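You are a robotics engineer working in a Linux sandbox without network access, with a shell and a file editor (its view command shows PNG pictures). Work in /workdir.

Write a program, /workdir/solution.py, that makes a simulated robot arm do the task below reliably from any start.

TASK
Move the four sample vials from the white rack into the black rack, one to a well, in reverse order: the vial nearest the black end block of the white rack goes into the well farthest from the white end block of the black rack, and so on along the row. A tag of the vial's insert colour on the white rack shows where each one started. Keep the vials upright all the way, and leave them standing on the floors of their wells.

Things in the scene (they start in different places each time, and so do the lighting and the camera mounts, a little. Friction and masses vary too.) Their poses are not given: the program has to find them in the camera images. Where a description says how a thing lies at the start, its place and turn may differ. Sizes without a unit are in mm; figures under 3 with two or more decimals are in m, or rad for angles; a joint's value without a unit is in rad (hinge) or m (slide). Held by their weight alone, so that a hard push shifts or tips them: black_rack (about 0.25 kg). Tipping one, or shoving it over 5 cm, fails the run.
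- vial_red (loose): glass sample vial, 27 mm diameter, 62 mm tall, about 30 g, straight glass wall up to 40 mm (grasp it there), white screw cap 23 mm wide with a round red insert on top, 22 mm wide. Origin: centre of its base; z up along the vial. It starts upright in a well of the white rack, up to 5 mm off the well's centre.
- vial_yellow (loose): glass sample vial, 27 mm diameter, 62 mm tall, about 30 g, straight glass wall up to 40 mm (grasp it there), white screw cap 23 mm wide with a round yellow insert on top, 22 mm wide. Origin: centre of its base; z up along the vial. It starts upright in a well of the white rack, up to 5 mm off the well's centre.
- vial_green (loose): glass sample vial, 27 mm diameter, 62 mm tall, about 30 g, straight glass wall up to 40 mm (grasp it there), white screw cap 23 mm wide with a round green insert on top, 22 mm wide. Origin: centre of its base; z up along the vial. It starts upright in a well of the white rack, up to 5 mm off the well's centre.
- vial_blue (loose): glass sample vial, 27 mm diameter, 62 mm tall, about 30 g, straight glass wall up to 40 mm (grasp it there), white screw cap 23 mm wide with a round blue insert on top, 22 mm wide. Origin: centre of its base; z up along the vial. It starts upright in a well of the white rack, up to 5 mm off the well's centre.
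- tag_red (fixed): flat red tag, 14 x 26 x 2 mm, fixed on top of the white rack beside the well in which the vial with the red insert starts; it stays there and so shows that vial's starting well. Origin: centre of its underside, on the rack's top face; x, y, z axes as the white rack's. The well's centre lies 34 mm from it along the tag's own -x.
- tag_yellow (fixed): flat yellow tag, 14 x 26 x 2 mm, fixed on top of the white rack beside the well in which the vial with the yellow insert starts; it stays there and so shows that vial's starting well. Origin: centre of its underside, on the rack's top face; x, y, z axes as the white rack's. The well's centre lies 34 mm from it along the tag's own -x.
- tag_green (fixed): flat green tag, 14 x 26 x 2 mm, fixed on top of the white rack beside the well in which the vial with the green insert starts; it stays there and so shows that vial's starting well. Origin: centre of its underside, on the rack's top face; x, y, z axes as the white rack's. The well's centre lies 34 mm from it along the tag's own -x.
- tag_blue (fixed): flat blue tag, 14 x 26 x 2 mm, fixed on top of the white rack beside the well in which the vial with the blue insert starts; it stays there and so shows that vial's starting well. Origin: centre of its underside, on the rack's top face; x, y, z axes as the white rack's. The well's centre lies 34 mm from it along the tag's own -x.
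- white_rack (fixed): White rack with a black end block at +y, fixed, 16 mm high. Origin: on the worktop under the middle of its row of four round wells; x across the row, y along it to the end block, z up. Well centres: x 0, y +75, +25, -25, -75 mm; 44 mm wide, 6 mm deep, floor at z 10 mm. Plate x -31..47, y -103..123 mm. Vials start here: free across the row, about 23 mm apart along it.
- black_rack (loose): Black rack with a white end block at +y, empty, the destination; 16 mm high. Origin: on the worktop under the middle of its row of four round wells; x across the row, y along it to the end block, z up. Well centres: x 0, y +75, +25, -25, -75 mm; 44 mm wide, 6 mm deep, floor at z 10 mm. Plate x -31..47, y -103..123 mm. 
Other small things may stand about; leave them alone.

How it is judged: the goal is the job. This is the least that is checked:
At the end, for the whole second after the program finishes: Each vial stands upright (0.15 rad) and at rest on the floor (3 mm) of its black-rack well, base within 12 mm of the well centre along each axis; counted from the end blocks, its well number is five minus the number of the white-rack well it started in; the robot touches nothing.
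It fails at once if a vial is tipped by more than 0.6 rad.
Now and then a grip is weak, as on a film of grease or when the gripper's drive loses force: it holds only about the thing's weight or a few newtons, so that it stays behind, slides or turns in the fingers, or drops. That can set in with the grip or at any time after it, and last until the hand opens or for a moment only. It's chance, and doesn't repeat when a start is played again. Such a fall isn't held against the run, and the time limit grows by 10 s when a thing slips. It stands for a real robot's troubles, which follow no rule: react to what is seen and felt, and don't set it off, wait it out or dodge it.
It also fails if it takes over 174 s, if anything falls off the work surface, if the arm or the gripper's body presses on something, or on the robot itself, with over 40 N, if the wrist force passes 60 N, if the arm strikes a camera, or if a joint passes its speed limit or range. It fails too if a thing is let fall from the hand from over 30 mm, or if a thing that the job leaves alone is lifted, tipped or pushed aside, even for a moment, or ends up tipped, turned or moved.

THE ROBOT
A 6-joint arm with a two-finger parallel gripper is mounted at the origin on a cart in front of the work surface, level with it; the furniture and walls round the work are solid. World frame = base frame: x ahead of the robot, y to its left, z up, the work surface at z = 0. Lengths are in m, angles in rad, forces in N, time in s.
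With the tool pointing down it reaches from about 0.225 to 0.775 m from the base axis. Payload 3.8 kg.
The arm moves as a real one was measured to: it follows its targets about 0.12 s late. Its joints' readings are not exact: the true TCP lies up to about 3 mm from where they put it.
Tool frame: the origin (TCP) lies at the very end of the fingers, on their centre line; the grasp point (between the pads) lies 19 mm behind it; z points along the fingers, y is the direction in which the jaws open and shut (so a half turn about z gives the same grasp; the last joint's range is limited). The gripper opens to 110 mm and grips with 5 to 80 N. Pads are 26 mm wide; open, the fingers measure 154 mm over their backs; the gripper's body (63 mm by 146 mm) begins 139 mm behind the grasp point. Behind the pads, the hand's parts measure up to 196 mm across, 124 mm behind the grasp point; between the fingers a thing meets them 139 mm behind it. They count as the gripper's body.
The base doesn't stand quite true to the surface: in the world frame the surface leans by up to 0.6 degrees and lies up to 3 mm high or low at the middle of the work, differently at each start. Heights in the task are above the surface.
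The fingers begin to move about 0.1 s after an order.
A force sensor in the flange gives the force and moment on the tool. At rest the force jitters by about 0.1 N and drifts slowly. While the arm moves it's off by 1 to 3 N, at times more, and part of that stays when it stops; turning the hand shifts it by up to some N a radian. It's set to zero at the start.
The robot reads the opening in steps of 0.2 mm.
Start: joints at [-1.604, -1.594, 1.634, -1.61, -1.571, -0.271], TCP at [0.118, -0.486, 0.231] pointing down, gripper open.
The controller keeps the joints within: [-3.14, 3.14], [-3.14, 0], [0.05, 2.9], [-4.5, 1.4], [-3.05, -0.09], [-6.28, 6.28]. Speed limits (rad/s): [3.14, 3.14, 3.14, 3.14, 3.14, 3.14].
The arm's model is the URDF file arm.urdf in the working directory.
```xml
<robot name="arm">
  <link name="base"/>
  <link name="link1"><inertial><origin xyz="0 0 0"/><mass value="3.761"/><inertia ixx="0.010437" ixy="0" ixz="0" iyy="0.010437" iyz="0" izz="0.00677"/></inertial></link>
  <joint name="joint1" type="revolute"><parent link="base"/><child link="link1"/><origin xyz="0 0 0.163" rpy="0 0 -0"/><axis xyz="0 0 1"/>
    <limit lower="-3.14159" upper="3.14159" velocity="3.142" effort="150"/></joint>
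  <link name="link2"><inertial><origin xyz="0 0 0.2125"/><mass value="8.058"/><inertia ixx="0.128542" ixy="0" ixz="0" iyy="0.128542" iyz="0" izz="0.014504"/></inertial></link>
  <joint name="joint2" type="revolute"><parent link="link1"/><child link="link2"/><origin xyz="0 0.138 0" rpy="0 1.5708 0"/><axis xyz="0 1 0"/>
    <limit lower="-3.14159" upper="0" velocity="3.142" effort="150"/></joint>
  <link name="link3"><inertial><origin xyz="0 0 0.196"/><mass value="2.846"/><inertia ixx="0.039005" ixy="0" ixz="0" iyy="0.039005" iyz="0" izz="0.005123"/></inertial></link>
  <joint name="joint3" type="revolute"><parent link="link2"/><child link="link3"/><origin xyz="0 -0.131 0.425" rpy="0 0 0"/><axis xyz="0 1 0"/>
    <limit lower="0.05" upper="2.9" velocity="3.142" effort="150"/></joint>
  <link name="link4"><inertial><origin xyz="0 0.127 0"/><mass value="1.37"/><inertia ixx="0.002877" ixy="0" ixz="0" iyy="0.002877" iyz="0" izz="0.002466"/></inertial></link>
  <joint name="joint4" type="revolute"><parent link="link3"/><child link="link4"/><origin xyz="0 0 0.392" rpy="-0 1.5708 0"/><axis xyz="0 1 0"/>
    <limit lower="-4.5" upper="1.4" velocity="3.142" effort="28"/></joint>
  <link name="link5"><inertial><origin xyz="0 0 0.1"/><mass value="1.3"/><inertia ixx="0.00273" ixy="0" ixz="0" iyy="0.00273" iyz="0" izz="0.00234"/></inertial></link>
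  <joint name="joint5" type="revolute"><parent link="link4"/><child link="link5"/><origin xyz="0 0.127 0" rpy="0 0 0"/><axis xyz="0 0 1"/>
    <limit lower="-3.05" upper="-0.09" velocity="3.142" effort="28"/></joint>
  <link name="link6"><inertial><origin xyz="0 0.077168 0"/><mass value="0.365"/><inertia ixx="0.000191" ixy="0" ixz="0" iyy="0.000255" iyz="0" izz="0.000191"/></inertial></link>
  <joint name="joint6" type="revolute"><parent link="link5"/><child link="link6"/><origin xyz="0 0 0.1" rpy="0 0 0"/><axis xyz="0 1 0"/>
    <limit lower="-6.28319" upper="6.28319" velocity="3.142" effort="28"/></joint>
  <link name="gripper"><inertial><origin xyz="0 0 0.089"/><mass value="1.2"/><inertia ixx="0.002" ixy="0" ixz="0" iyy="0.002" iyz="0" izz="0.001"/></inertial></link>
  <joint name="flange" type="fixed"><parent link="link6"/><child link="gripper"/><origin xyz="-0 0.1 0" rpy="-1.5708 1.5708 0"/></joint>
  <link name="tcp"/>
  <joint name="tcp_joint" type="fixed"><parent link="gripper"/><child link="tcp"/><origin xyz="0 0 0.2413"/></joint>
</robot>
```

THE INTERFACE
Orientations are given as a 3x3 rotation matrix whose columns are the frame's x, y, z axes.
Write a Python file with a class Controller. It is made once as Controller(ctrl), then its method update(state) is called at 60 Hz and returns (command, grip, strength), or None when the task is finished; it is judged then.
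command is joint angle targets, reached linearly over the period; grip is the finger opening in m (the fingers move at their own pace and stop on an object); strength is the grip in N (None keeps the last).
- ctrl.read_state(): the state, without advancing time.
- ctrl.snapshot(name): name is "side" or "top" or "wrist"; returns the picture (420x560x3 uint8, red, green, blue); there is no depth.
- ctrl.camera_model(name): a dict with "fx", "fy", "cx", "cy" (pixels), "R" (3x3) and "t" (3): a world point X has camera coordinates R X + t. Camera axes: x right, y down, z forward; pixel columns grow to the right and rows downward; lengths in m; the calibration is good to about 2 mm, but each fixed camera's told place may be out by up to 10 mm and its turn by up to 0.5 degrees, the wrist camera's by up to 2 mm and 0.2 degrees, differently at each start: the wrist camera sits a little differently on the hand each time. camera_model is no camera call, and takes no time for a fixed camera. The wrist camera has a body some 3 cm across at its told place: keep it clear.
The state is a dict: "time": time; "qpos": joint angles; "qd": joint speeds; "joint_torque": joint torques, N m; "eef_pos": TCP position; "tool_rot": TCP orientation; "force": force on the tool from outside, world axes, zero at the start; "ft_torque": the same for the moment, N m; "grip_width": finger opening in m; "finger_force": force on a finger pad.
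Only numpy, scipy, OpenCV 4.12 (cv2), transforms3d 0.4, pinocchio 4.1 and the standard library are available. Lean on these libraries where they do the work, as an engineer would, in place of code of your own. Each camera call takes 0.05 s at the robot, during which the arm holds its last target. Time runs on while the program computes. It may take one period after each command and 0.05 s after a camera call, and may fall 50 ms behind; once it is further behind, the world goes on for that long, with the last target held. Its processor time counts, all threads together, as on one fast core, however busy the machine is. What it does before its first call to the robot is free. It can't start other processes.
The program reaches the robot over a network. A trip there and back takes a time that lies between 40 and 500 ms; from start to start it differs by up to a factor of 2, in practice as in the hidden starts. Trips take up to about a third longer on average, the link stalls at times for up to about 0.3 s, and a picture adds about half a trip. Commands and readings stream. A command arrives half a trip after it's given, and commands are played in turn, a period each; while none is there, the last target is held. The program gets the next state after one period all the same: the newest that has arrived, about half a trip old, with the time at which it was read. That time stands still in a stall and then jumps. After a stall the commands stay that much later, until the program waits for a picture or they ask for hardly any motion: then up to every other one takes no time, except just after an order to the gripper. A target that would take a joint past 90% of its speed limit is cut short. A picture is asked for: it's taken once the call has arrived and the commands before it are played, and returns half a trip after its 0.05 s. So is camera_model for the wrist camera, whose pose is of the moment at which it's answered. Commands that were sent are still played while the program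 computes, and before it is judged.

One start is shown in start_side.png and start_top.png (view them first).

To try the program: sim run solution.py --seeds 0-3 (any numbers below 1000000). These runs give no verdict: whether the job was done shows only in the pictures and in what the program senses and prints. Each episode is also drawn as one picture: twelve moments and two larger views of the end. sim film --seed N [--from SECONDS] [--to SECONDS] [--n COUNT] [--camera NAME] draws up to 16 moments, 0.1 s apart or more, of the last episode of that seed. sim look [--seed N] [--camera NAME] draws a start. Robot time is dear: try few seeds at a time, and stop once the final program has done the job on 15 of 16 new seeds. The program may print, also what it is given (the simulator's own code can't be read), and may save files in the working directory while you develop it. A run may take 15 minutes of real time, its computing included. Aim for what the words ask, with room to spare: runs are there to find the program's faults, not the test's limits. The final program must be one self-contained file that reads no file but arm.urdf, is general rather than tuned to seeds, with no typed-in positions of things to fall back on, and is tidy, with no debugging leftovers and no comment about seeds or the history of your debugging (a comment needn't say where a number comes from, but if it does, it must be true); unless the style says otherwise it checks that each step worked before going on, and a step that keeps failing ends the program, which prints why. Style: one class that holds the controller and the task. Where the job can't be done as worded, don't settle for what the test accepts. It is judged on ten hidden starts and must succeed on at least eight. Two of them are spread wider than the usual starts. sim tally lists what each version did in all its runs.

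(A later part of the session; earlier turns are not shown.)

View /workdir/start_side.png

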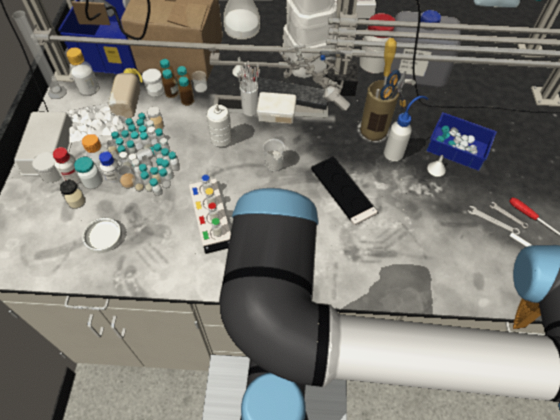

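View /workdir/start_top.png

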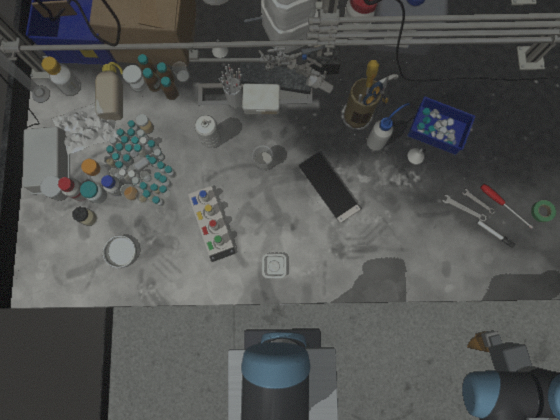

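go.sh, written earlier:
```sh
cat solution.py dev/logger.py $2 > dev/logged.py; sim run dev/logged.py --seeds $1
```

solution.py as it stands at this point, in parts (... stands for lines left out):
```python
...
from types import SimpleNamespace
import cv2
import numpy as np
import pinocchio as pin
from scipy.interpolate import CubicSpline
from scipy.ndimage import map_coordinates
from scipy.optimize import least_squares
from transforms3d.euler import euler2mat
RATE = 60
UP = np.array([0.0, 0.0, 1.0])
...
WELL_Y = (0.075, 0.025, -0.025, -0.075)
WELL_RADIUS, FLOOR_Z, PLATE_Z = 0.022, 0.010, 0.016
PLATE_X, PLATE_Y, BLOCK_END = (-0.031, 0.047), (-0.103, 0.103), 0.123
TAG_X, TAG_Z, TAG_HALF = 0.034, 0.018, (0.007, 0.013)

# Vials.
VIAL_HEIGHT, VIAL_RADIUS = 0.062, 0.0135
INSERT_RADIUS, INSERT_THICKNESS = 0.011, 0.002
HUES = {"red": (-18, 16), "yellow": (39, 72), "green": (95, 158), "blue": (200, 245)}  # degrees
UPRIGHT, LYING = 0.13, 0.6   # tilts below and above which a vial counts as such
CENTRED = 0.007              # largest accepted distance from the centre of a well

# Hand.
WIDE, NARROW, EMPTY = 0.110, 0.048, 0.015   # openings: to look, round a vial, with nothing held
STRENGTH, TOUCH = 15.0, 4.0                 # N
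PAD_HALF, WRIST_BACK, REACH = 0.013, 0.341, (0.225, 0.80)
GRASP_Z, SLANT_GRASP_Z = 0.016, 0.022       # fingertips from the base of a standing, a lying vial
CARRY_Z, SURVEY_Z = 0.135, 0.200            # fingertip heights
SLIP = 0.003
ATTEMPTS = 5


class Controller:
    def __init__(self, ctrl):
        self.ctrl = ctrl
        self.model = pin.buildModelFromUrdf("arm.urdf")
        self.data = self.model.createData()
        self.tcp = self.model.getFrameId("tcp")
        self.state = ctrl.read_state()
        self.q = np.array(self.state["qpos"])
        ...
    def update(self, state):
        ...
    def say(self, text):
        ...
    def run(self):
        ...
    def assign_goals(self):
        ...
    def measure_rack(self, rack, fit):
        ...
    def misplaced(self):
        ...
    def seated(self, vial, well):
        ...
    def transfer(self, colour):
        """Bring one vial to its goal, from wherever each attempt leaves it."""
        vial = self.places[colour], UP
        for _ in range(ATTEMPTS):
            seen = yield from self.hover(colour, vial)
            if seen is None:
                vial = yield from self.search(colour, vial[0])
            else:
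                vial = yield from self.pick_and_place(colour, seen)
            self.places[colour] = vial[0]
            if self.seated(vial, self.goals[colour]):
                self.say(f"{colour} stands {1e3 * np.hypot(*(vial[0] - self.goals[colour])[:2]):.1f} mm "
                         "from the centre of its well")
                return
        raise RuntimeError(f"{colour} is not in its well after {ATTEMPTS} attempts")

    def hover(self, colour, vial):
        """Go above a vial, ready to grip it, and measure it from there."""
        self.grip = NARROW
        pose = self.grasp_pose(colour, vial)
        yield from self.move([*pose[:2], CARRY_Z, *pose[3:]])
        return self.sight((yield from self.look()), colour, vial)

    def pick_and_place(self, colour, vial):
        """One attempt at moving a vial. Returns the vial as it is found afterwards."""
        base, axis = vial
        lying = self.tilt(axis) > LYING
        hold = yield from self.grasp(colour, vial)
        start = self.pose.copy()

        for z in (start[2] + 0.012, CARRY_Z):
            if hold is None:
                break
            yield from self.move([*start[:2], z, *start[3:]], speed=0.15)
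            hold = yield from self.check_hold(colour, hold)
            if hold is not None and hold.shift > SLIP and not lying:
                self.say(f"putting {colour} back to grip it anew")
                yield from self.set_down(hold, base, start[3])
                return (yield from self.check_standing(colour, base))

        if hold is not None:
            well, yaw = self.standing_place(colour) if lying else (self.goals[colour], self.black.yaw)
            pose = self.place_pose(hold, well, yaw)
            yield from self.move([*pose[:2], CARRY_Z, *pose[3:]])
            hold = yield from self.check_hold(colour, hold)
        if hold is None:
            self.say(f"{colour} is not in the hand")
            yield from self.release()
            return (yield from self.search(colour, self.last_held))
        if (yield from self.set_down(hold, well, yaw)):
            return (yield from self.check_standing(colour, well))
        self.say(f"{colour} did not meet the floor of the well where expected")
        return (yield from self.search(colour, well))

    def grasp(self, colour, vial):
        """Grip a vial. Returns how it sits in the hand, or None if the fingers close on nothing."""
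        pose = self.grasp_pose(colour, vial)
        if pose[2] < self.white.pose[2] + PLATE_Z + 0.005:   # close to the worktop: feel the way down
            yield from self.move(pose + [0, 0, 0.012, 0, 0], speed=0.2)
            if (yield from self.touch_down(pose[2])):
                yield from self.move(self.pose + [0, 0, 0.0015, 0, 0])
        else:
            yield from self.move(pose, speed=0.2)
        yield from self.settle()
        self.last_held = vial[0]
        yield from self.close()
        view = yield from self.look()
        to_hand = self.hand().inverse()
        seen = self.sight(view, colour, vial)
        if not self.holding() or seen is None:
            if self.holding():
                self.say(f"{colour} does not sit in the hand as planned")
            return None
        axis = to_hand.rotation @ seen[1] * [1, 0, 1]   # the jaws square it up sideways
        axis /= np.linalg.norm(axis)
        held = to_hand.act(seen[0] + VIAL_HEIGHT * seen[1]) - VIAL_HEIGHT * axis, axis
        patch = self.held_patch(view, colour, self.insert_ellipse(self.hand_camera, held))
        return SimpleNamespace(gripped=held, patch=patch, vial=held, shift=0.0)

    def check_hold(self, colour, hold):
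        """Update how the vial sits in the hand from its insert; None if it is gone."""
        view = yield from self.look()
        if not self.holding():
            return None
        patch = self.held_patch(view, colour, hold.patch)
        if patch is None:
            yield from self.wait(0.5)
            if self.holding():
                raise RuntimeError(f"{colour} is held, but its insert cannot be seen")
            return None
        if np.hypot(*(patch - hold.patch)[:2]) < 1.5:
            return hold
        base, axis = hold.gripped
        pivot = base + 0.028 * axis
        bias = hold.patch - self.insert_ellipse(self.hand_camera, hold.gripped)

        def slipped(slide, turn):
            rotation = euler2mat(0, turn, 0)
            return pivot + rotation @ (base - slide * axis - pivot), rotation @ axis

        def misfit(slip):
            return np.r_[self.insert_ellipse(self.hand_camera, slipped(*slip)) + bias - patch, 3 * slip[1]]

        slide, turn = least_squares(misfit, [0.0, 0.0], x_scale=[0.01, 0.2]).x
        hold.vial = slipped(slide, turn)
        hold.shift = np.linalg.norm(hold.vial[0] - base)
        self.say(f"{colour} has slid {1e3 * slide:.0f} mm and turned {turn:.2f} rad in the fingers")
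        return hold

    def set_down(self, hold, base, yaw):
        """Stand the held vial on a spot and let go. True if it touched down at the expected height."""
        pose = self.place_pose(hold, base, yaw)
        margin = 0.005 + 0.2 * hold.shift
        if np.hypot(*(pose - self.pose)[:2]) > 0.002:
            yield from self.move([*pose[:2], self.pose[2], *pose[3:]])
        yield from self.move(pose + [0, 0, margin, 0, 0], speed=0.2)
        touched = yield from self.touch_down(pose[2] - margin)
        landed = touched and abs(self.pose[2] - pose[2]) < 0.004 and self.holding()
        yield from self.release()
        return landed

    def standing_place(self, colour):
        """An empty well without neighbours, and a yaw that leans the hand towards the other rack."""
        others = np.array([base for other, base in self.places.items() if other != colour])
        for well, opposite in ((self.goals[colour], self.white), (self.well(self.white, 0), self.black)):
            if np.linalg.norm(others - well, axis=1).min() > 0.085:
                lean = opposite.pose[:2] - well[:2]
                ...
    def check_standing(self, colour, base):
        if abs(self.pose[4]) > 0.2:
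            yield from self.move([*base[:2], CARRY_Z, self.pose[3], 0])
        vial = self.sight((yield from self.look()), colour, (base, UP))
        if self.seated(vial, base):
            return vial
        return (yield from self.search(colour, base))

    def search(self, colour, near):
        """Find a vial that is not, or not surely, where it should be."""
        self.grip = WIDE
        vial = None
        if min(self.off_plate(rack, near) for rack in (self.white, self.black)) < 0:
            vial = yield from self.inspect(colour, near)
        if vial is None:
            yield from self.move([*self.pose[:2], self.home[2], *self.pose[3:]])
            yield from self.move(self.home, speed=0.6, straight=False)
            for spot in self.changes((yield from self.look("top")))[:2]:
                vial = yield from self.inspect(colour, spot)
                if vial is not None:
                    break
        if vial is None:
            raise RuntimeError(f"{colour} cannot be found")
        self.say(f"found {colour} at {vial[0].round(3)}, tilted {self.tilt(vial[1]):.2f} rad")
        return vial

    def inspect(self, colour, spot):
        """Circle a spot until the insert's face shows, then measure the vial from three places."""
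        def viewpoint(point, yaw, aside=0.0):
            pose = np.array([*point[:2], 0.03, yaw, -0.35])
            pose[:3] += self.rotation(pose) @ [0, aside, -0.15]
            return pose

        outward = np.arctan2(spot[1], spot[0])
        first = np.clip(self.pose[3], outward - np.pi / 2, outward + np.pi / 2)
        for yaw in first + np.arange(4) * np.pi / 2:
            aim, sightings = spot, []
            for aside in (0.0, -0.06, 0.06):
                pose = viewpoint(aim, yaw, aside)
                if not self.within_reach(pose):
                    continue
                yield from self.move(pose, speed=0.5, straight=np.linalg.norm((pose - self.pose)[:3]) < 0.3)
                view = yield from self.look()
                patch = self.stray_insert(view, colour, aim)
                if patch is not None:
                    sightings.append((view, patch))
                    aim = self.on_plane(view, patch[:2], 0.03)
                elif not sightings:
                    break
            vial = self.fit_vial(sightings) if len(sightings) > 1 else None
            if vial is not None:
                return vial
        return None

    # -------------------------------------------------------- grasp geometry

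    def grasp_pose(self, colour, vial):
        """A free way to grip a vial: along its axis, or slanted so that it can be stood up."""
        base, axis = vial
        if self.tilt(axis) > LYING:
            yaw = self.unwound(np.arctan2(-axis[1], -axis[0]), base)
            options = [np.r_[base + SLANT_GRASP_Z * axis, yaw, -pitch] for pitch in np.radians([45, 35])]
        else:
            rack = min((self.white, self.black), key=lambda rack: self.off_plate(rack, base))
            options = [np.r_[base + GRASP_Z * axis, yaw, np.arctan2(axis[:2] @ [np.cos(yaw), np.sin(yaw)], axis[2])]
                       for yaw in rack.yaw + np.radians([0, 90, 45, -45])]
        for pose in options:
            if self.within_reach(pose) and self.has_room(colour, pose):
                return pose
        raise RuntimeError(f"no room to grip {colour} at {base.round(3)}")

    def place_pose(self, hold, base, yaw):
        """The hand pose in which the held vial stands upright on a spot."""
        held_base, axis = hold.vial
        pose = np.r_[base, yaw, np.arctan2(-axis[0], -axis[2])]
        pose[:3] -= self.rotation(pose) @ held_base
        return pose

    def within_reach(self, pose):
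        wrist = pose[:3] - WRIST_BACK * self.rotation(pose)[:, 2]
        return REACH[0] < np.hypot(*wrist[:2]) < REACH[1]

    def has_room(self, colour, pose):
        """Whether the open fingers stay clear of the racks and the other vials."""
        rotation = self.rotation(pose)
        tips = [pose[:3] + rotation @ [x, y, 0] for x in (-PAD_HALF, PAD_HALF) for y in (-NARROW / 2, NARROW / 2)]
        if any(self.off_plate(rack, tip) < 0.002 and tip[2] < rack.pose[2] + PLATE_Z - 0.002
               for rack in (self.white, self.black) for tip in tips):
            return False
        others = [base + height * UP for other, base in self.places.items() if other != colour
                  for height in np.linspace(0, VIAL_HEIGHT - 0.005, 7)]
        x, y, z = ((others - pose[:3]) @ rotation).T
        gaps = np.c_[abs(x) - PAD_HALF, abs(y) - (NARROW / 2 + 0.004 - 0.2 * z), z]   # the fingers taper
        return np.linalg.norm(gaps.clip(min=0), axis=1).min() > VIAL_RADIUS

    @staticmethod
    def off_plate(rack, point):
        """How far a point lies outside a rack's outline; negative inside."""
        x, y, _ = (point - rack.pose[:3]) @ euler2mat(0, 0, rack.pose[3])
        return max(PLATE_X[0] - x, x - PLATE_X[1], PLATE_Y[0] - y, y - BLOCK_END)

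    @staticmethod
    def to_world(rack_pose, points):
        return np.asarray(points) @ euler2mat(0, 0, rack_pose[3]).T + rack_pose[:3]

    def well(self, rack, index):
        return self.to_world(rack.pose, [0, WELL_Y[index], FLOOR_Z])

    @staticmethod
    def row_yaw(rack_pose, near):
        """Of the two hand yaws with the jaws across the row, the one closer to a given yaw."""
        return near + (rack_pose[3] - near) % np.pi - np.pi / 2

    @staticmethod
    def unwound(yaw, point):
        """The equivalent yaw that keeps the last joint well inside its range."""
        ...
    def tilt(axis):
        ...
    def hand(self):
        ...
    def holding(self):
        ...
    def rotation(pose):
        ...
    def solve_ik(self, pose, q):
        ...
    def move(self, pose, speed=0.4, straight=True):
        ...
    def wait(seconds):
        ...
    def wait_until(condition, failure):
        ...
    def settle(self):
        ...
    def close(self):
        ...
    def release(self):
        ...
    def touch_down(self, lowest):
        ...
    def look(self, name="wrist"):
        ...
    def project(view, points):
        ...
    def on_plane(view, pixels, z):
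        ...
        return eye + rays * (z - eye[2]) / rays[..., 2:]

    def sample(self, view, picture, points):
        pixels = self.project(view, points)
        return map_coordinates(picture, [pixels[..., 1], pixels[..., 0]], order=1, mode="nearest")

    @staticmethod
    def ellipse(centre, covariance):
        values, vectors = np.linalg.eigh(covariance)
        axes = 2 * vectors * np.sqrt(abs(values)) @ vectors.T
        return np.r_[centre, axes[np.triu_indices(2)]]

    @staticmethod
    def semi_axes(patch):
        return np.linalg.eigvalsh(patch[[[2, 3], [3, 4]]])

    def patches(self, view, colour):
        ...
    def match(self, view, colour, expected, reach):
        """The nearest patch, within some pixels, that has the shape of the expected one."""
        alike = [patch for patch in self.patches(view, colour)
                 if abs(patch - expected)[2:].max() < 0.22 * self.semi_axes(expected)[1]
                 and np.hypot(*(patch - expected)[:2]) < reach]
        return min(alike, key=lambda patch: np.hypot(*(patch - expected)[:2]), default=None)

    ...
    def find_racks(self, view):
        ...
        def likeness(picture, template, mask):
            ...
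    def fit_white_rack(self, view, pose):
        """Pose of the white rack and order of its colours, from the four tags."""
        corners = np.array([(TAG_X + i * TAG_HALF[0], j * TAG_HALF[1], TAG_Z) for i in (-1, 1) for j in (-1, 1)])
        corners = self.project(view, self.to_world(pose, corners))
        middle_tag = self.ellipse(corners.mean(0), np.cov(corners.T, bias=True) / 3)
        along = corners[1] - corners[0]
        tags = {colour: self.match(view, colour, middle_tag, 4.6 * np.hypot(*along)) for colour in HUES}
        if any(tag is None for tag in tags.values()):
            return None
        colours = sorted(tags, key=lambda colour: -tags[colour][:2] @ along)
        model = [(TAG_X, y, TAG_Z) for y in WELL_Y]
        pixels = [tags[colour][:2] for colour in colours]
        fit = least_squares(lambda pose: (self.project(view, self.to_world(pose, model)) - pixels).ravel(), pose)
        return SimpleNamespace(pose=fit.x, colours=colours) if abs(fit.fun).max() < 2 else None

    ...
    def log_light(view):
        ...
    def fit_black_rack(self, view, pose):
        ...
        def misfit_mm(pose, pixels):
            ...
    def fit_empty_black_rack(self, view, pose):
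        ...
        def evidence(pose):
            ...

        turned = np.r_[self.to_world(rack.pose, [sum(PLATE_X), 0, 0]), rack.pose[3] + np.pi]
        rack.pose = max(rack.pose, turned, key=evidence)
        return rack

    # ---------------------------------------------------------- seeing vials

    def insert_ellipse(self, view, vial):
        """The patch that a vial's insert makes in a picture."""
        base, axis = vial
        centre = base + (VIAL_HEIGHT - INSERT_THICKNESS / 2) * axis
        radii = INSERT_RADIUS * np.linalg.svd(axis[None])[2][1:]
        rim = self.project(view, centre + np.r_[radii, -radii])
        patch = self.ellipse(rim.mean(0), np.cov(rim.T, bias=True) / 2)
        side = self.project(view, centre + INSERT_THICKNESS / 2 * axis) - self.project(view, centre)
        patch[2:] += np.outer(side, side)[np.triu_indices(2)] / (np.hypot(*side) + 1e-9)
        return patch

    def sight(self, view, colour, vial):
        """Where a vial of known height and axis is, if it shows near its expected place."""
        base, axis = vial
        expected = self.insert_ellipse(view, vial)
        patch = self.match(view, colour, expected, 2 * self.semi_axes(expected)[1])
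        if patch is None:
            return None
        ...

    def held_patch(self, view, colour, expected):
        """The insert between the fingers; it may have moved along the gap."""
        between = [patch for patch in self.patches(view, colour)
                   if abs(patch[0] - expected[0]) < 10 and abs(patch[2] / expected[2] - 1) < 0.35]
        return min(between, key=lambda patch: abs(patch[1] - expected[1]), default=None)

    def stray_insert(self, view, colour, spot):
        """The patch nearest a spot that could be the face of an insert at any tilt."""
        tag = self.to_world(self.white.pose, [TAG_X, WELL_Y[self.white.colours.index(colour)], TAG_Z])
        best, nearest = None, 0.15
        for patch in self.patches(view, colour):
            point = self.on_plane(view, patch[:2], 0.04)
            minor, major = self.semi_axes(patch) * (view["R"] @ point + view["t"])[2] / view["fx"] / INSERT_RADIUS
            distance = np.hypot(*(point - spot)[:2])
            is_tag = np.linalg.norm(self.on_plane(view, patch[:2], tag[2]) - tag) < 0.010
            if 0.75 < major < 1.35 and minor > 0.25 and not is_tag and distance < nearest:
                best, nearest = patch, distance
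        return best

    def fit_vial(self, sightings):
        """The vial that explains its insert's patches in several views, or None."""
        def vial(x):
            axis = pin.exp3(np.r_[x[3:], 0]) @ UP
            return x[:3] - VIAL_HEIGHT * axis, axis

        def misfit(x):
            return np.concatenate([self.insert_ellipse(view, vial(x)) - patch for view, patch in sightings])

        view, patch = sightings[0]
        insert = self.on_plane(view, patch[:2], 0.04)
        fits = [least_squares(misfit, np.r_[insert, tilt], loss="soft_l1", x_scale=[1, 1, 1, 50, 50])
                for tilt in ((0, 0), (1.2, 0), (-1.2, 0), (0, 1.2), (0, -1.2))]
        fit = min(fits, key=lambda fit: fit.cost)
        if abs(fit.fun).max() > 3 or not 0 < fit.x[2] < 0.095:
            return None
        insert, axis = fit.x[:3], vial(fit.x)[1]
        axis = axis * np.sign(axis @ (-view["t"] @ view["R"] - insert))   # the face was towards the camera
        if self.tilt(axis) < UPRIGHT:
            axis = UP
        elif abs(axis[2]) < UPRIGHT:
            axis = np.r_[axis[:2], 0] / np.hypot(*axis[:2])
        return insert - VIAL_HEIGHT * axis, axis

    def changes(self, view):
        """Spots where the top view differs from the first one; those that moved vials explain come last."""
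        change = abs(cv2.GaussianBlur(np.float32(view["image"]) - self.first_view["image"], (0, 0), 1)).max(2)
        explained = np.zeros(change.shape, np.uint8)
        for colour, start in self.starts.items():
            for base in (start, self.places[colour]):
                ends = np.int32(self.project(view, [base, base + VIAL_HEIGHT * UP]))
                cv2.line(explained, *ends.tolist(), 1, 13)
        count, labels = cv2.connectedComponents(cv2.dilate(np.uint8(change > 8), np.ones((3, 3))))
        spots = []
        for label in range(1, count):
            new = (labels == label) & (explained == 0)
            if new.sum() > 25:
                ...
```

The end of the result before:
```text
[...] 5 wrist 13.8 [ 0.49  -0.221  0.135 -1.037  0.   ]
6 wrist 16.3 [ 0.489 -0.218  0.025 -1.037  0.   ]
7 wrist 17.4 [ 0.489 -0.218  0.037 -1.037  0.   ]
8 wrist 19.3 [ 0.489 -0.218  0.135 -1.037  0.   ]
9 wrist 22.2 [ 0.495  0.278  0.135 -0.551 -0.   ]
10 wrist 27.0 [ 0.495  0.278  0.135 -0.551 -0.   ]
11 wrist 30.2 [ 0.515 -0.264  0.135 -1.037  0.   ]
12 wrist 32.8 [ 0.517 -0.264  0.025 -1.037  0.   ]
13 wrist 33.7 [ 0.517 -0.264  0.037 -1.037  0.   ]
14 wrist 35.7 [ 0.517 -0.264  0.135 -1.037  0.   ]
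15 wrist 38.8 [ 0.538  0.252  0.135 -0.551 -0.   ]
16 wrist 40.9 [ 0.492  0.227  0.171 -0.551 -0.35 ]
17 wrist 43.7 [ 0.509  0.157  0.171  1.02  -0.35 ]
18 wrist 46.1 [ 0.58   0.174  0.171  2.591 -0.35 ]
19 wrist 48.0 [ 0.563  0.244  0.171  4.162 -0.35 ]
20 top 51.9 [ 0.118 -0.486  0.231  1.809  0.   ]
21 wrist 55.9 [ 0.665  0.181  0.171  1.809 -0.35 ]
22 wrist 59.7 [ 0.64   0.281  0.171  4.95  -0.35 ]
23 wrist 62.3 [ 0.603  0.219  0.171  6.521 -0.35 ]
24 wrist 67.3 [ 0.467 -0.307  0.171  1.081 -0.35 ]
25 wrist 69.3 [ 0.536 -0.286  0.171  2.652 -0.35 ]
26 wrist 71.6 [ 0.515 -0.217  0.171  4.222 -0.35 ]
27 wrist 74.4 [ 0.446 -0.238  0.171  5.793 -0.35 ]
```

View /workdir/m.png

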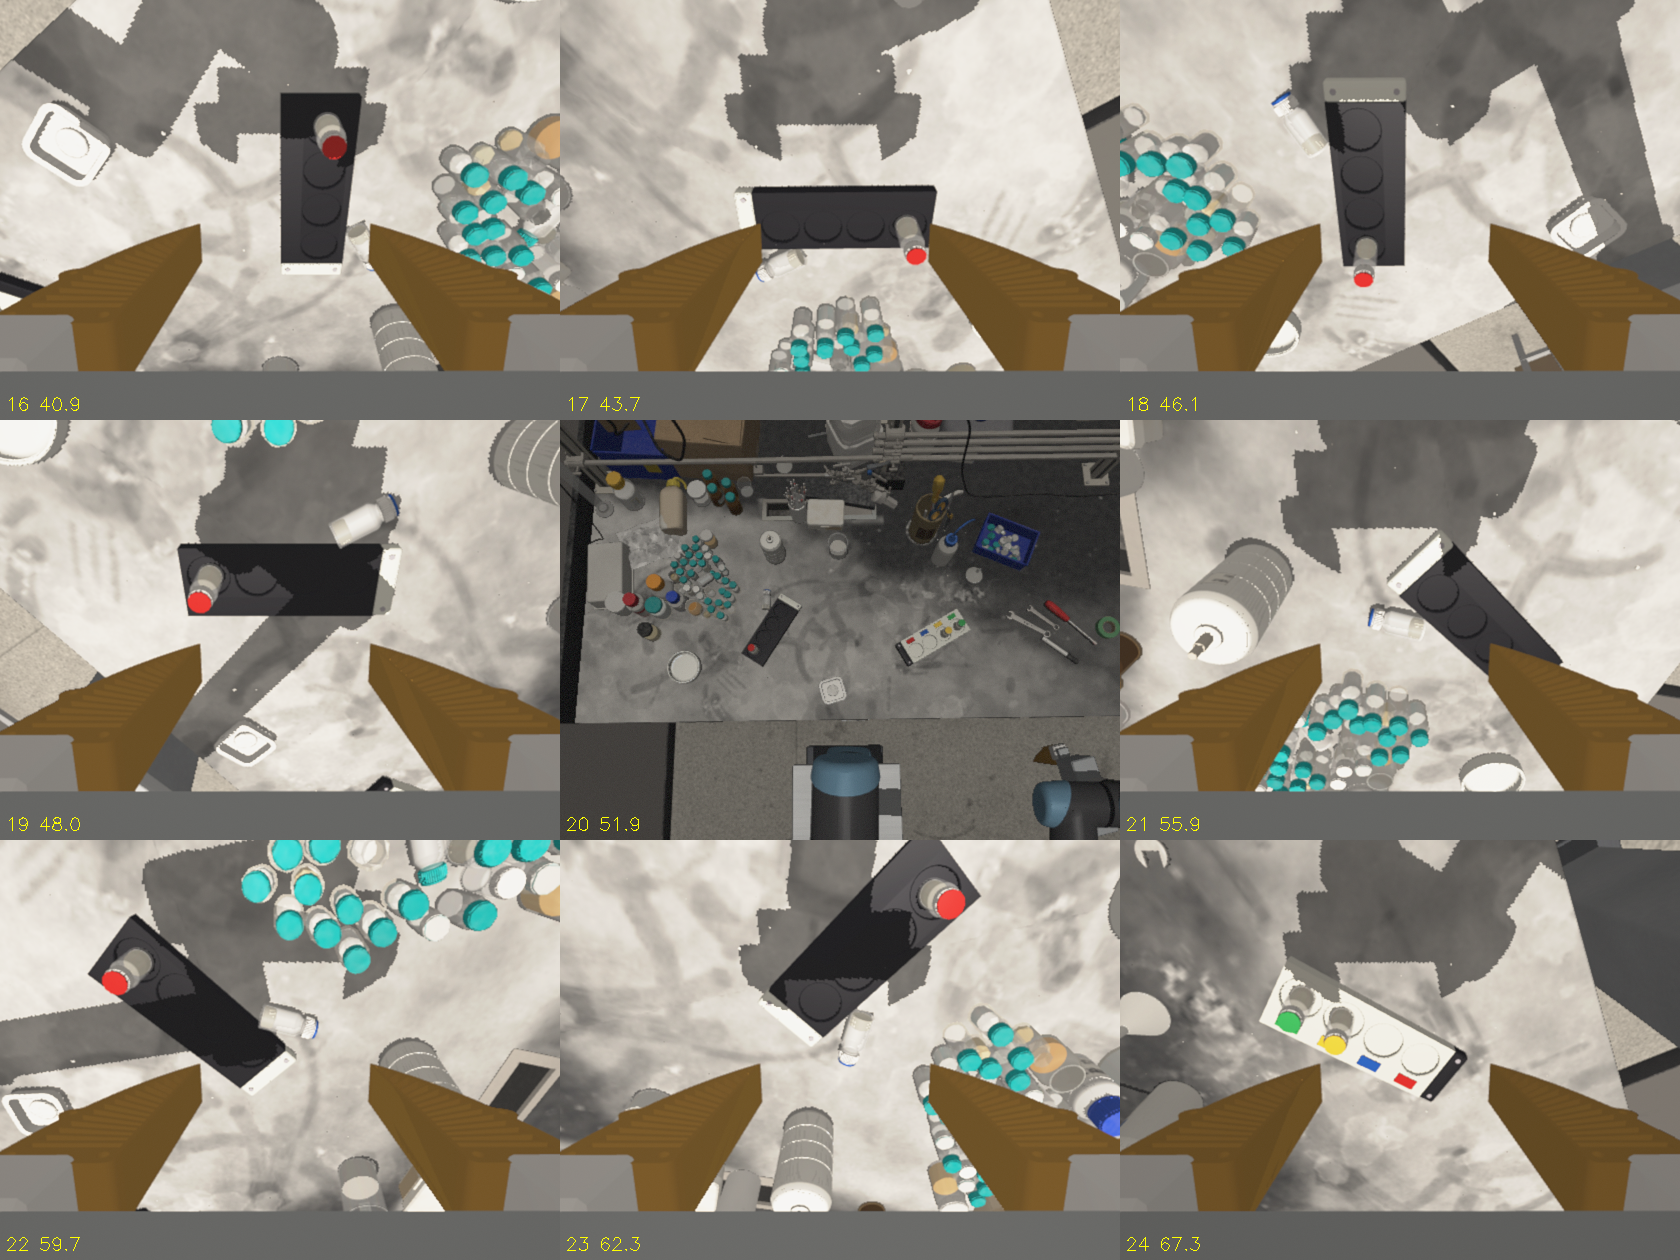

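```bash
cd /workdir; cat > dev/edit1.py <<'E'
import re
s=open('solution.py').read()
def sub(name,new):
    global s
    m=re.search(r'    def %s\(.*?(?=\n    (?:def |@static|# ---)|\Z)'%name,s,re.S); assert m,name
    s=s[:m.start()]+new.lstrip('\n')+s[m.end():]
def rep(a,b):
    global s
    assert s.count(a)==1,(s.count(a),a); s=s.replace(a,b)
rep('''HUES = {"red": (-18, 16), "yellow": (39, 72), "green": (95, 158), "blue": (200, 245)}  # degrees
''','''COLOURS = {   # range of hues in degrees, least saturation
    "red": (-18, 16, 0.27), "yellow": (39, 72, 0.33), "green": (95, 158, 0.22), "blue": (200, 245, 0.27)}
''')
rep('for colour in HUES}','for colour in COLOURS}')
rep('''PAD_HALF, WRIST_BACK, REACH = 0.013, 0.341, (0.225, 0.80)
GRASP_Z, SLANT_GRASP_Z = 0.016, 0.022       # fingertips from the base of a standing, a lying vial
''','''PAD_HALF, WRIST_BACK = 0.013, 0.341
REACH, SLANT_REACH = (0.225, 0.80), (0.28, 0.68)   # wrist from the base axis; a slanted hand needs room
GRASP_Z, LYING_GRASP_Z = 0.016, 0.022       # fingertips from the base of a standing, a lying vial
SLANT = np.pi / 4
''')
sub('pick_and_place','''
    def pick_and_place(self, colour, vial):
        """One attempt at moving a vial. Returns the vial as it is found afterwards."""
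        pose = self.grasp_pose(colour, vial)
        target, yaw = self.next_place(colour, vial, pose)
        hold = yield from self.grasp(colour, vial, pose)

        for z in (pose[2] + 0.012, CARRY_Z):
            if hold is None:
                break
            yield from self.move([*pose[:2], z, *pose[3:]], speed=0.15)
            hold = yield from self.check_hold(colour, hold)
            if hold is not None and hold.shift > SLIP and self.tilt(vial[1]) < LYING:
                self.say(f"putting {colour} back to grip it anew")
                yield from self.set_down(hold, vial, pose[3])
                return (yield from self.check_placed(colour, vial))

        if hold is not None:
            pose = self.place_pose(hold, target, yaw)
            yield from self.move([*pose[:2], CARRY_Z, *pose[3:]])
            hold = yield from self.check_hold(colour, hold)
        if hold is None:
            self.say(f"{colour} is not in the hand")
            yield from self.release()
            return (yield from self.search(colour, self.last_held))
        if (yield from self.set_down(hold, target, yaw)):
            return (yield from self.check_placed(colour, target))
        self.say(f"{colour} did not touch down where expected")
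        return (yield from self.search(colour, target[0]))
''')
rep('''    def grasp(self, colour, vial):
        """Grip a vial. Returns how it sits in the hand, or None if the fingers close on nothing."""
        pose = self.grasp_pose(colour, vial)
        if pose[2] < self.white.pose[2] + PLATE_Z + 0.005:   # close to the worktop: feel the way down
''','''    def grasp(self, colour, vial, pose):
        """Grip a vial. Returns how it sits in the hand, or None if that went wrong."""
        if self.tilt(vial[1]) > LYING or pose[2] < self.worktop(pose) + PLATE_Z + 0.005:   # little room below
''')
rep('''        seen = self.sight(view, colour, vial)
        if not self.holding() or seen is None:
            if self.holding():
                self.say(f"{colour} does not sit in the hand as planned")
            return None
''','''        seen = self.sight(view, colour, vial)
        if seen is None or not self.holding():
            return None
''')
rep('''        return SimpleNamespace(gripped=held, patch=patch, vial=held, shift=0.0)
''','''        return None if patch is None else SimpleNamespace(gripped=held, patch=patch, vial=held, shift=0.0)
''')
rep('''    def set_down(self, hold, base, yaw):
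        """Stand the held vial on a spot and let go. True if it touched down at the expected height."""
        pose = self.place_pose(hold, base, yaw)
''','''    def set_down(self, hold, target, yaw):
        """Put the held vial down and let go. True if it touched down at the expected height."""
        pose = self.place_pose(hold, target, yaw)
''')
sub('standing_place','')
sub('check_standing','''
    def check_placed(self, colour, target):
        """The vial as it is after being let go."""
        if abs(self.pose[4]) > 0.2:
            yield from self.move([*target[0][:2], CARRY_Z, self.pose[3], 0])
        vial = self.sight((yield from self.look()), colour, target)
        if vial is not None and np.linalg.norm(vial[0] - target[0]) < CENTRED:
            return vial
        return (yield from self.search(colour, target[0]))
''')
sub('search','''
    def search(self, colour, near):
        """Find a vial that is not, or not surely, where it should be."""
        self.grip = WIDE
        yield from self.move([*self.pose[:2], SURVEY_Z, self.pose[3], 0])
        vial = yield from self.inspect(colour, near)
        if vial is None:
            yield from self.move(self.home, speed=0.6, straight=False)
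            for spot in self.changes((yield from self.look("top")))[:2]:
                vial = yield from self.inspect(colour, spot)
                if vial is not None:
                    break
        if vial is None:
            raise RuntimeError(f"{colour} cannot be found")
        self.say(f"found {colour} at {vial[0].round(3)}, tilted {self.tilt(vial[1]):.2f} rad")
        return vial
''')
sub('inspect','''
    def inspect(self, colour, spot):
        """Look for a vial's insert round a spot and measure the vial from several places; else None."""
        outward = np.arctan2(spot[1], spot[0])
        yaw = np.clip(self.pose[3], outward - np.pi / 2, outward + np.pi / 2)
        camera = self.mount.inverse().translation[:2]
        sightings = []
        for count, offset in enumerate([(0, 0), (-0.12, 0), (0, 0.11), (0, -0.11)]):
            if count == 2 and not sightings:
                return None
            pose = np.array([*spot[:2], SURVEY_Z, yaw, 0])
            pose[:2] += self.rotation(pose)[:2, :2] @ (offset - camera)
            if not self.within(REACH, pose):
                continue
            yield from self.move(pose, speed=0.6, straight=np.linalg.norm((pose - self.pose)[:2]) < 0.3)
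            view = yield from self.look()
            patch = self.stray_insert(view, colour, spot, 0.04 if sightings else 0.25)
            if patch is not None:
                sightings.append((view, patch))
                spot = self.on_plane(view, patch[:2], 0.04)
        return self.fit_vial(sightings) if len(sightings) > 1 else None
''')
sub('grasp_pose','''
    def grasp_pose(self, colour, vial):
        """A free way to grip a vial: along its axis; if it lies, slanted or else from straight above."""
        base, axis = vial
        if self.tilt(axis) > LYING:
            slanted = self.slanted_pose(vial)
            options = [(slanted, SLANT_REACH), (slanted * [1, 1, 1, 1, 0] - [0, 0, 0.008, 0, 0], REACH)]
        else:
            rack = min((self.white, self.black), key=lambda rack: self.off_plate(rack, base))
            options = [(np.r_[base + GRASP_Z * axis, yaw, self.lean(axis, yaw)], REACH)
                       for yaw in rack.yaw + np.radians([0, 90, 45, -45])]
        for pose, reach in options:
            if self.within(reach, pose) and self.has_room(colour, pose):
                return pose
        raise RuntimeError(f"no room to grip {colour} at {base.round(3)}")

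    def slanted_pose(self, vial):
        """The grip on a lying vial, leaning towards its cap, from which it can be stood up."""
        base, axis = vial
        yaw = self.unwound(np.arctan2(-axis[1], -axis[0]), base)
        return np.r_[base + LYING_GRASP_Z * axis, yaw, max(-SLANT, self.lean(axis, yaw))]

    def next_place(self, colour, vial, grasp):
        """Where a vial gripped in this pose goes, and the yaw of the hand there."""
        if self.tilt(vial[1]) < LYING:
            return (self.goals[colour], UP), self.black.yaw
        if grasp[4] == 0:
            return self.lying_place(colour, vial)
        # Stand it in an empty well without neighbours, the hand leaning towards the other rack.
        others = np.array([base for other, base in self.places.items() if other != colour])
        for well, opposite in (self.goals[colour], self.white), (self.well(self.white, 0), self.black):
            if np.linalg.norm(others - well, axis=1).min() > 0.085:
                towards = opposite.pose[:2] - well[:2]
                return (well, UP), self.unwound(np.arctan2(towards[1], towards[0]), well)
        raise RuntimeError(f"no room to stand {colour} up")

    def lying_place(self, colour, vial):
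        """The nearest way to lay a vial on the worktop that leaves room for a slanted grip."""
        middle = vial[0] + VIAL_HEIGHT / 2 * vial[1]
        between = (self.white.pose[:3] + self.black.pose[:3]) / 2
        inward = np.arctan2(*(between - middle)[1::-1])
        headings = [np.array([np.cos(angle), np.sin(angle), 0])
                    for angle in inward + np.radians([0, 30, -30, 60, -60, 90, -90, 135, -135, 180])]
        for centre in [middle + step * heading for step in (0, 0.03, 0.06, 0.09) for heading in headings]:
            centre[2] = self.worktop(centre) + VIAL_RADIUS
            for axis in headings[:7]:
                target = centre - VIAL_HEIGHT / 2 * axis, axis
                if min(self.off_plate(rack, end) for rack in (self.white, self.black)
                       for end in (target[0], centre, target[0] + VIAL_HEIGHT * axis)) < NARROW / 2 + 0.006:
                    continue
                pose = self.slanted_pose(target)
                if self.within(np.add(SLANT_REACH, [0.03, -0.03]), pose) and self.has_room(colour, pose):
                    return target, pose[3]
        raise RuntimeError(f"no room to turn {colour} round")
''')
sub('place_pose','''
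    def place_pose(self, hold, target, yaw):
        """The hand pose that brings the held vial to a target."""
        base, axis = hold.vial
        pose = np.r_[target[0], yaw, np.arctan2(-axis[0], -axis[2]) + self.lean(target[1], yaw)]
        pose[:3] -= self.rotation(pose) @ base
        return pose
''')
sub('within_reach','''
    def within(self, reach, pose):
        wrist = pose[:3] - WRIST_BACK * self.rotation(pose)[:, 2]
        return reach[0] < np.hypot(*wrist[:2]) < reach[1]
''')
rep('''    @staticmethod
    def off_plate(''','''    def worktop(self, point):
        """Height of the worktop at a point, going by the two racks."""
        racks = np.array([self.white.pose, self.black.pose])
        return np.average(racks[:, 2], weights=1 / (np.hypot(*(racks[:, :2] - point[:2]).T) + 1e-3))

    @staticmethod
    def off_plate(''')
rep('''    @staticmethod
    def tilt(axis):''','''    @staticmethod
    def lean(axis, yaw):
        """The pitch that lines the hand up with an axis, at a given yaw."""
        return np.arctan2(axis[:2] @ [np.cos(yaw), np.sin(yaw)], axis[2])

    @staticmethod
    def tilt(axis):''')
sub('patches','''
    def patches(self, view, colour, thin):
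        """The patches of a colour: solid ones, or thin ones too. Edges lie at half the local chroma."""
        hue, saturation, value = cv2.split(cv2.cvtColor(np.float32(view["image"]), cv2.COLOR_RGB2HSV))
        low, high, least = COLOURS[colour]
        square = np.ones((3, 3), np.uint8)
        core = np.uint8(((hue - low) % 360 < high - low) & (saturation > least) & (value > 30))
        if not thin:
            core = cv2.morphologyEx(core, cv2.MORPH_OPEN, square)
        chroma = saturation * value
        cover = np.clip((chroma / (cv2.dilate(chroma * core, square, iterations=2) + 1) - 0.35) / 0.3, 0, 1)
        count, labels, stats, _ = cv2.connectedComponentsWithStats(cv2.dilate(core, square))
        found = []
        for label in 1 + np.flatnonzero(stats[1:, cv2.CC_STAT_AREA] > 40):
            rows, cols = np.nonzero(labels == label)
            weights, pixels = cover[rows, cols], np.c_[cols, rows]
            if weights.sum() > 12:
                patch = self.ellipse(pixels, weights)
                if thin or weights.sum() > 0.8 * np.pi * self.semi_axes(patch).prod():
                    found.append(patch)
        return found
''')
rep('''    def ellipse(centre, covariance):
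        values, vectors = np.linalg.eigh(covariance)
        axes = 2 * vectors * np.sqrt(abs(values)) @ vectors.T
        return np.r_[centre, axes[np.triu_indices(2)]]
''','''    def ellipse(pixels, weights=None):
        """The ellipse with the same moments as some weighted points."""
        values, vectors = np.linalg.eigh(np.cov(pixels.T, aweights=weights, bias=True))
        axes = 2 * vectors * np.sqrt(abs(values)) @ vectors.T
        return np.r_[np.average(pixels, 0, weights), axes[0], axes[1, 1]]
''')
rep('''        alike = [patch for patch in self.patches(view, colour)
                 if abs(patch - expected)[2:].max() < 0.22 * self.semi_axes(expected)[1]
''','''        minor, major = self.semi_axes(expected)
        alike = [patch for patch in self.patches(view, colour, thin=minor < 0.35 * major)
                 if abs(patch - expected)[2:].max() < 0.22 * major
''')
rep('''middle_tag = self.ellipse(corners.mean(0), np.cov(corners.T, bias=True) / 3)''','''middle_tag = self.ellipse(corners) / np.sqrt([1, 1, 3, 3, 3])''')
sub('insert_ellipse','''
    def insert_ellipse(self, view, vial):
        """The patch that a vial's insert makes in a picture: its face and the near side of its rim."""
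        base, axis = vial
        top = base + VIAL_HEIGHT * axis
        to_eye = -view["t"] @ view["R"] - top
        angles = np.linspace(0, 2 * np.pi, 32, endpoint=False)
        normals = np.c_[np.cos(angles), np.sin(angles)] @ np.linalg.svd(axis[None])[2][1:]
        face = top + INSERT_RADIUS / np.sqrt(2) * normals   # a ring with the moments of the disc
        rims = [top + INSERT_RADIUS * normals - share * INSERT_THICKNESS * axis for share in (0.21, 0.79)]
        areas = np.r_[np.full(len(face), INSERT_RADIUS * axis @ to_eye), np.tile(INSERT_THICKNESS * normals @ to_eye, 2)]
        return self.ellipse(self.project(view, np.vstack([face, *rims])), areas.clip(min=1e-12))
''')
rep('''        between = [patch for patch in self.patches(view, colour)
''','''        minor, major = self.semi_axes(expected)
        between = [patch for patch in self.patches(view, colour, thin=minor < 0.35 * major)
''')
sub('stray_insert','''
    def stray_insert(self, view, colour, spot, reach):
        """The patch nearest a spot that could be an insert at any tilt, seen past the wide-open fingers."""
        tag = self.to_world(self.white.pose, [TAG_X, WELL_Y[self.white.colours.index(colour)], TAG_Z])
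        best = None
        for patch in self.patches(view, colour, thin=True):
            point = self.on_plane(view, patch[:2], 0.04)
            size = self.semi_axes(patch)[1] * (view["R"] @ point + view["t"])[2] / view["fx"]
            distance = np.hypot(*(point - spot)[:2])
            x, y, _ = self.on_plane(self.hand_camera, patch[:2], 0)
            on_finger = x > -PAD_HALF - 0.003 and abs(y) > WIDE / 2 - 0.005
            on_tag = np.linalg.norm(self.on_plane(view, patch[:2], tag[2]) - tag) < 0.012
            if 0.65 < size / INSERT_RADIUS < 1.35 and distance < reach and not on_finger and not on_tag:
                best, reach = patch, distance
        return best
''')
sub('fit_vial','''
    def fit_vial(self, sightings):
        """The vial that explains its insert's patches in several views, or None."""
        def free(x):
            axis = pin.exp3(np.r_[x[3:], 0]) @ UP
            return x[:3] - VIAL_HEIGHT * axis, axis

        def flat(x):
            axis = np.array([np.cos(x[2]), np.sin(x[2]), 0])
            return np.r_[x[:2], self.worktop(x) + VIAL_RADIUS] - VIAL_HEIGHT * axis, axis

        def best_fit(shape, guesses):
            def misfit(x):
                return np.concatenate([self.insert_ellipse(view, shape(x)) - patch for view, patch in sightings])

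            return min((least_squares(misfit, guess, loss="soft_l1", x_scale="jac", max_nfev=15)
                        for guess in guesses), key=lambda fit: fit.cost)

        view, patch = sightings[0]
        insert = self.on_plane(view, patch[:2], 0.04)
        fit = best_fit(free, [np.r_[insert, tilt] for tilt in ((0.1, 0), (1.3, 0), (-1.3, 0), (0, 1.3), (0, -1.3))])
        if abs(fit.fun).max() > 3 or not 0 < fit.x[2] < 0.095:
            return None
        axis = free(fit.x)[1]
        if self.tilt(axis) < UPRIGHT:
            return fit.x[:3] - VIAL_HEIGHT * UP, UP
        if abs(axis[2]) < 0.3 and fit.x[2] < self.worktop(fit.x) + VIAL_RADIUS + 0.008:
            on_worktop = flat(best_fit(flat, [np.r_[fit.x[:2], np.arctan2(axis[1], axis[0])]]).x)
            if min(self.off_plate(rack, on_worktop[0]) for rack in (self.white, self.black)) > -0.002:
                return on_worktop
        return free(fit.x)
''')
s=re.sub(r'\n\n\n+(    def )',r'\n\n\1',s)
s=s.replace('class Controller:\n\n','class Controller:\n')
open('solution.py','w').write(s)
E
python3 dev/edit1.py; cat > dev/off.py <<'E'
import sys,pickle,numpy as np,time; sys.path.insert(0,'.')
from solution import *
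np.set_printoptions(precision=4,suppress=True,linewidth=160)
def load(n,obj=None):
    c=Controller.__new__(Controller); c.say=print
    c.__dict__.update(pickle.load(open(f'data/obj_{obj or n}.pkl','rb')))
    V,rows=pickle.load(open(f'data/log_{n}.pkl','rb')); c.first_view=V[0]
    return c,V,rows
E
python3 - <<'E'
exec(open('dev/off.py').read())
for n,col,spot,ids in (('2aa8c885','blue',[.65,.24,0],[17,18,19,21,22,23]),('3fc086b6','red',[.55,0.02,0],[9,11,12])):
    c,V,_=load(n,'2aa8c885'); S=[]
    for i in ids:
        p=c.stray_insert(V[i],col,np.array(spot),.25); print(i,p)
        if p is not None: S.append((V[i],p))
    t=time.process_time(); v=c.fit_vial(S); print(v,time.process_time()-t)
    for w,p in S: print('   ',c.insert_ellipse(w,v)-p)
    g=c.grasp_pose(col,v); print(g,c.next_place(col,v,g))
E
```

```text
17 None
18 [160.5724  98.31     8.2707  -4.3967   4.7634]
19 [394.2401  83.7906   3.3054   3.8304  10.5793]
21 [250.576  196.9579   1.7963  -1.7894   9.1675]
22 [315.5074 189.6489   1.7343  -1.987    9.0336]
23 [285.2057 223.7839   8.1714   2.2204   2.1887]
(array([0.6245, 0.2467, 0.0124]), array([ 0.9996, -0.0296,  0.    ])) 0.9141630649999999
    [ 1.2432 -1.4267  1.1236 -0.7085  0.6775]
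    [ 0.4093 -0.6828  0.4131  0.7868  1.2699]
    [ 0.5207 -0.7052  0.2008 -0.2906  1.3101]
    [ 0.3463 -2.3005  0.3266 -0.4305  2.0308]
    [ 0.8458 -2.1021  1.8707  0.3938  1.0885]
Traceback (most recent call last):
  File "<stdin>", line 9, in <module>
  File "/workdir/solution.py", line 323, in grasp_pose
    raise RuntimeError(f"no room to grip {colour} at {base.round(3)}")
RuntimeError: no room to grip blue at [0.625 0.247 0.012]
```

```bash
cd /workdir; cat > dev/ed.py <<'E'
import re
s=open('solution.py').read()
def sub(name,new):
    global s
    m=re.search(r'    def %s\(.*?(?=\n    (?:def |@static|# ---)|\Z)'%name,s,re.S); assert m,name
    s=s[:m.start()]+new.lstrip('\n')+s[m.end():]
def rep(a,b):
    global s
    assert s.count(a)==1,(s.count(a),a); s=s.replace(a,b)
def save(): open('solution.py','w').write(s)
E
python3 - <<'E'
exec(open('dev/ed.py').read())
rep('0.110, 0.048, 0.015','0.110, 0.042, 0.015')
rep('''            options = [(slanted, SLANT_REACH), (slanted * [1, 1, 1, 1, 0] - [0, 0, 0.008, 0, 0], REACH)]
''','''            options = [(slanted, SLANT_REACH)]
            options += [(np.r_[base + along * axis - 0.008 * UP, slanted[3], 0], REACH) for along in (0.024, 0.036, 0.014)]
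''')
rep('abs(fit.fun).max() > 3 or','np.sqrt(np.mean(fit.fun ** 2)) > 1.5 or')
save()
E
python3 - <<'E'
exec(open('dev/off.py').read())
for n,col,spot,ids in (('2aa8c885','blue',[.65,.24,0],[17,18,19,21,22,23]),('3fc086b6','red',[.55,0.02,0],[9,11,12])):
    c,V,_=load(n,'2aa8c885'); S=[]
    for i in ids:
        p=c.stray_insert(V[i],col,np.array(spot),.25); print(i,p)
        if p is not None: S.append((V[i],p))
    t=time.process_time(); v=c.fit_vial(S); print(v,time.process_time()-t)
    for w,p in S: print('   ',c.insert_ellipse(w,v)-p)
    g=c.grasp_pose(col,v); print(g,c.next_place(col,v,g))
E
```

```text
17 None
18 [160.5724  98.31     8.2707  -4.3967   4.7634]
19 [394.2401  83.7906   3.3054   3.8304  10.5793]
21 [250.576  196.9579   1.7963  -1.7894   9.1675]
22 [315.5074 189.6489   1.7343  -1.987    9.0336]
23 [285.2057 223.7839   8.1714   2.2204   2.1887]
(array([0.6245, 0.2467, 0.0124]), array([ 0.9996, -0.0296,  0.    ])) 1.03717149
    [ 1.2432 -1.4267  1.1236 -0.7085  0.6775]
    [ 0.4093 -0.6828  0.4131  0.7868  1.2699]
    [ 0.5207 -0.7052  0.2008 -0.2906  1.3101]
    [ 0.3463 -2.3005  0.3266 -0.4305  2.0308]
    [ 0.8458 -2.1021  1.8707  0.3938  1.0885]
[0.6605 0.2457 0.0044 3.1119 0.    ] ((array([0.714 , 0.2612, 0.0124]), array([-0.9918, -0.1279,  0.    ])), np.float64(0.1282975533854227))
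9 [416.7564 141.547    5.0948  -4.3567   7.411 ]
11 [286.5445 243.4563   3.8126  -3.7707   7.6338]
12 None
(array([0.5826, 0.0893, 0.0125]), array([-0.5293, -0.8484,  0.    ])) 0.6012536869999998
    [0.3844 0.709  1.5318 1.059  0.729 ]
    [-0.4617 -0.8254  0.5292  0.5963  0.1976]
[ 0.5709  0.0707  0.0125  1.013  -0.7854] ((array([0.4946, 0.2781, 0.0088]), array([0., 0., 1.])), np.float64(4.771506257246745))
```

```bash
cd /workdir; python3 - <<'E'
exec(open('dev/off.py').read())
c,V,_=load('3fc086b6','2aa8c885')
S=[(V[i],c.stray_insert(V[i],'red',np.array([.55,.02,0]),.25)) for i in (9,11)]
def flat(x):
    axis=np.array([np.cos(x[2]),np.sin(x[2]),0]); return np.r_[x[:2],.0125]-VIAL_HEIGHT*axis,axis
def free(x):
    axis = pin.exp3(np.r_[x[3:], 0]) @ UP
    return x[:3] - VIAL_HEIGHT * axis, axis
for a in (1,1+np.pi):
    f=least_squares(lambda x:np.concatenate([c.insert_ellipse(v,flat(x))-p for v,p in S]),[.55,.036,a]); print(f.x,f.cost,f.fun)
for t in ((0.1, 0), (1.3, 0), (-1.3, 0), (0, 1.3), (0, -1.3)):
    f=least_squares(lambda x:np.concatenate([c.insert_ellipse(v,free(x))-p for v,p in S]),np.r_[.55,.036,.04,t],loss='soft_l1',x_scale='jac'); print(f.x[:3],free(f.x)[1],f.cost,f.nfev)
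print(c.patches(V[12],'red',True))
E
```

```text
[0.5496 0.0366 0.9872] 2.6828775978662844 [ 0.8312  1.0334  0.7558 -0.7255  0.4655 -0.894  -1.0796  0.0479 -0.4655  0.3304]
[0.5498 0.0367 4.1656] 3.096813409820311 [ 0.3838  0.7266  1.4721  1.0905  0.8003 -0.4645 -0.8071  0.4447  0.6214  0.2655]
[0.5508 0.0384 0.0125] [0.5199 0.8043 0.2877] 1.8819267935462276 14
[0.5498 0.0368 0.0124] [-0.5275 -0.8338 -0.1629] 1.1225424015442091 14
[0.5503 0.0376 0.0106] [0.5451 0.834  0.0858] 2.150993425550266 12
[0.5508 0.0384 0.0125] [0.5199 0.8043 0.2877] 1.88192679395606 16
[0.5498 0.0368 0.0124] [-0.5275 -0.8338 -0.1629] 1.1225424017574561 17
[array([337.0304, 219.1923,  10.9703,  -2.59  ,   7.8094]), array([536.1682, 241.232 ,   6.235 ,  -3.6478,   7.3845])]
```

```bash
cd /workdir; python3 - <<'E'
exec(open('dev/ed.py').read())
sub('inspect','''
    def inspect(self, colour, spot):
        """Look for a vial's insert round a spot and measure the vial from three places; else None."""
        outward = np.arctan2(spot[1], spot[0])
        yaw = np.clip(self.pose[3], outward - np.pi / 2, outward + np.pi / 2)
        ahead, aside, _ = self.rotation([0, 0, 0, yaw, 0]).T
        camera = self.mount.inverse().translation
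        offsets, sightings = [0 * ahead, 0.1 * ahead], []   # of the camera from the spot
        while offsets and len(sightings) < 3:
            place = spot + offsets.pop(0) - camera[0] * ahead
            pose = np.array([*place[:2], SURVEY_Z, yaw, 0])
            if not self.within(REACH, pose):
                continue
            yield from self.move(pose, speed=0.6, straight=np.linalg.norm((pose - self.pose)[:2]) < 0.3)
            view = yield from self.look()
            patch = self.stray_insert(view, colour, spot, 0.04 if sightings else 0.25)
            if patch is None:
                continue
            spot = self.on_plane(view, patch[:2], 0.04)
            if not sightings:   # views from both ends of the patch's short axis tell which way the insert faces
                short, long = np.linalg.eigh(patch[[[2, 3], [3, 4]]])[1].T @ [-aside, ahead]
                offsets = [0.1 * short, -0.1 * short, 0.1 * long, -0.1 * long]
            sightings.append((view, patch))
        return self.fit_vial(sightings) if len(sightings) > 1 else None
''')
rep('''            on_worktop = flat(best_fit(flat, [np.r_[fit.x[:2], np.arctan2(axis[1], axis[0])]]).x)
''','''            heading = np.arctan2(axis[1], axis[0])
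            on_worktop = flat(best_fit(flat, [np.r_[fit.x[:2], heading + turn] for turn in (0, np.pi)]).x)
''')
rep("return np.linalg.eigvalsh(patch[[[2, 3], [3, 4]]])","return np.linalg.eigvalsh([patch[2:4], patch[3:]])")
rep("np.linalg.eigh(patch[[[2, 3], [3, 4]]])","np.linalg.eigh([patch[2:4], patch[3:]])")
save()
E
sh dev/go.sh 3 dev/drop1.py
```

```text
seed 3: ran (146.11 s, 1.47 s of it while the program computed)
  peaks (forces smoothed over 0.04 s; joint_speed as a share of its limit): {'wrist_N': 19.77, 'joint_speed': 0.59}
  printed:
    [ 12.8 s] order from the end block: red, blue, yellow, green
    [ 17.9 s] red has slid 4 mm and turned 0.02 rad in the fingers
    [ 17.9 s] putting red back to grip it anew
    [ 20.1 s]    touch True 1.1
    [ 26.6 s] red has slid 10 mm and turned -0.01 rad in the fingers
    [ 26.6 s] putting red back to grip it anew
    [ 29.0 s]    touch True 1.9
    [ 38.5 s] INDUCED DROP
    [ 40.4 s] red is not in the hand
    [ 46.5 s] found red at [0.529 0.126 0.012], tilted 1.57 rad
    [ 56.2 s]    touch False -6.0
    [ 66.8 s]    touch True -0.2
    [ 74.8 s]    touch False -6.0
    [ 87.8 s]    touch True 0.2
    [ 90.8 s] red stands 1.8 mm from the centre of its well
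    [107.8 s]    touch True 2.0
    [109.8 s] blue stands 1.1 mm from the centre of its well
    [124.6 s]    touch True 2.2
    [126.5 s] yellow stands 1.1 mm from the centre of its well
    [141.3 s]    touch True 2.5
    [143.2 s] green stands 1.0 mm from the centre of its well
    [144.6 s] done: all four vials stand in their wells
    LOG data/log_2aa8c885.pkl
seed 3 drawn, picture: /workdir/pics/film_8_3.png
1 run
```

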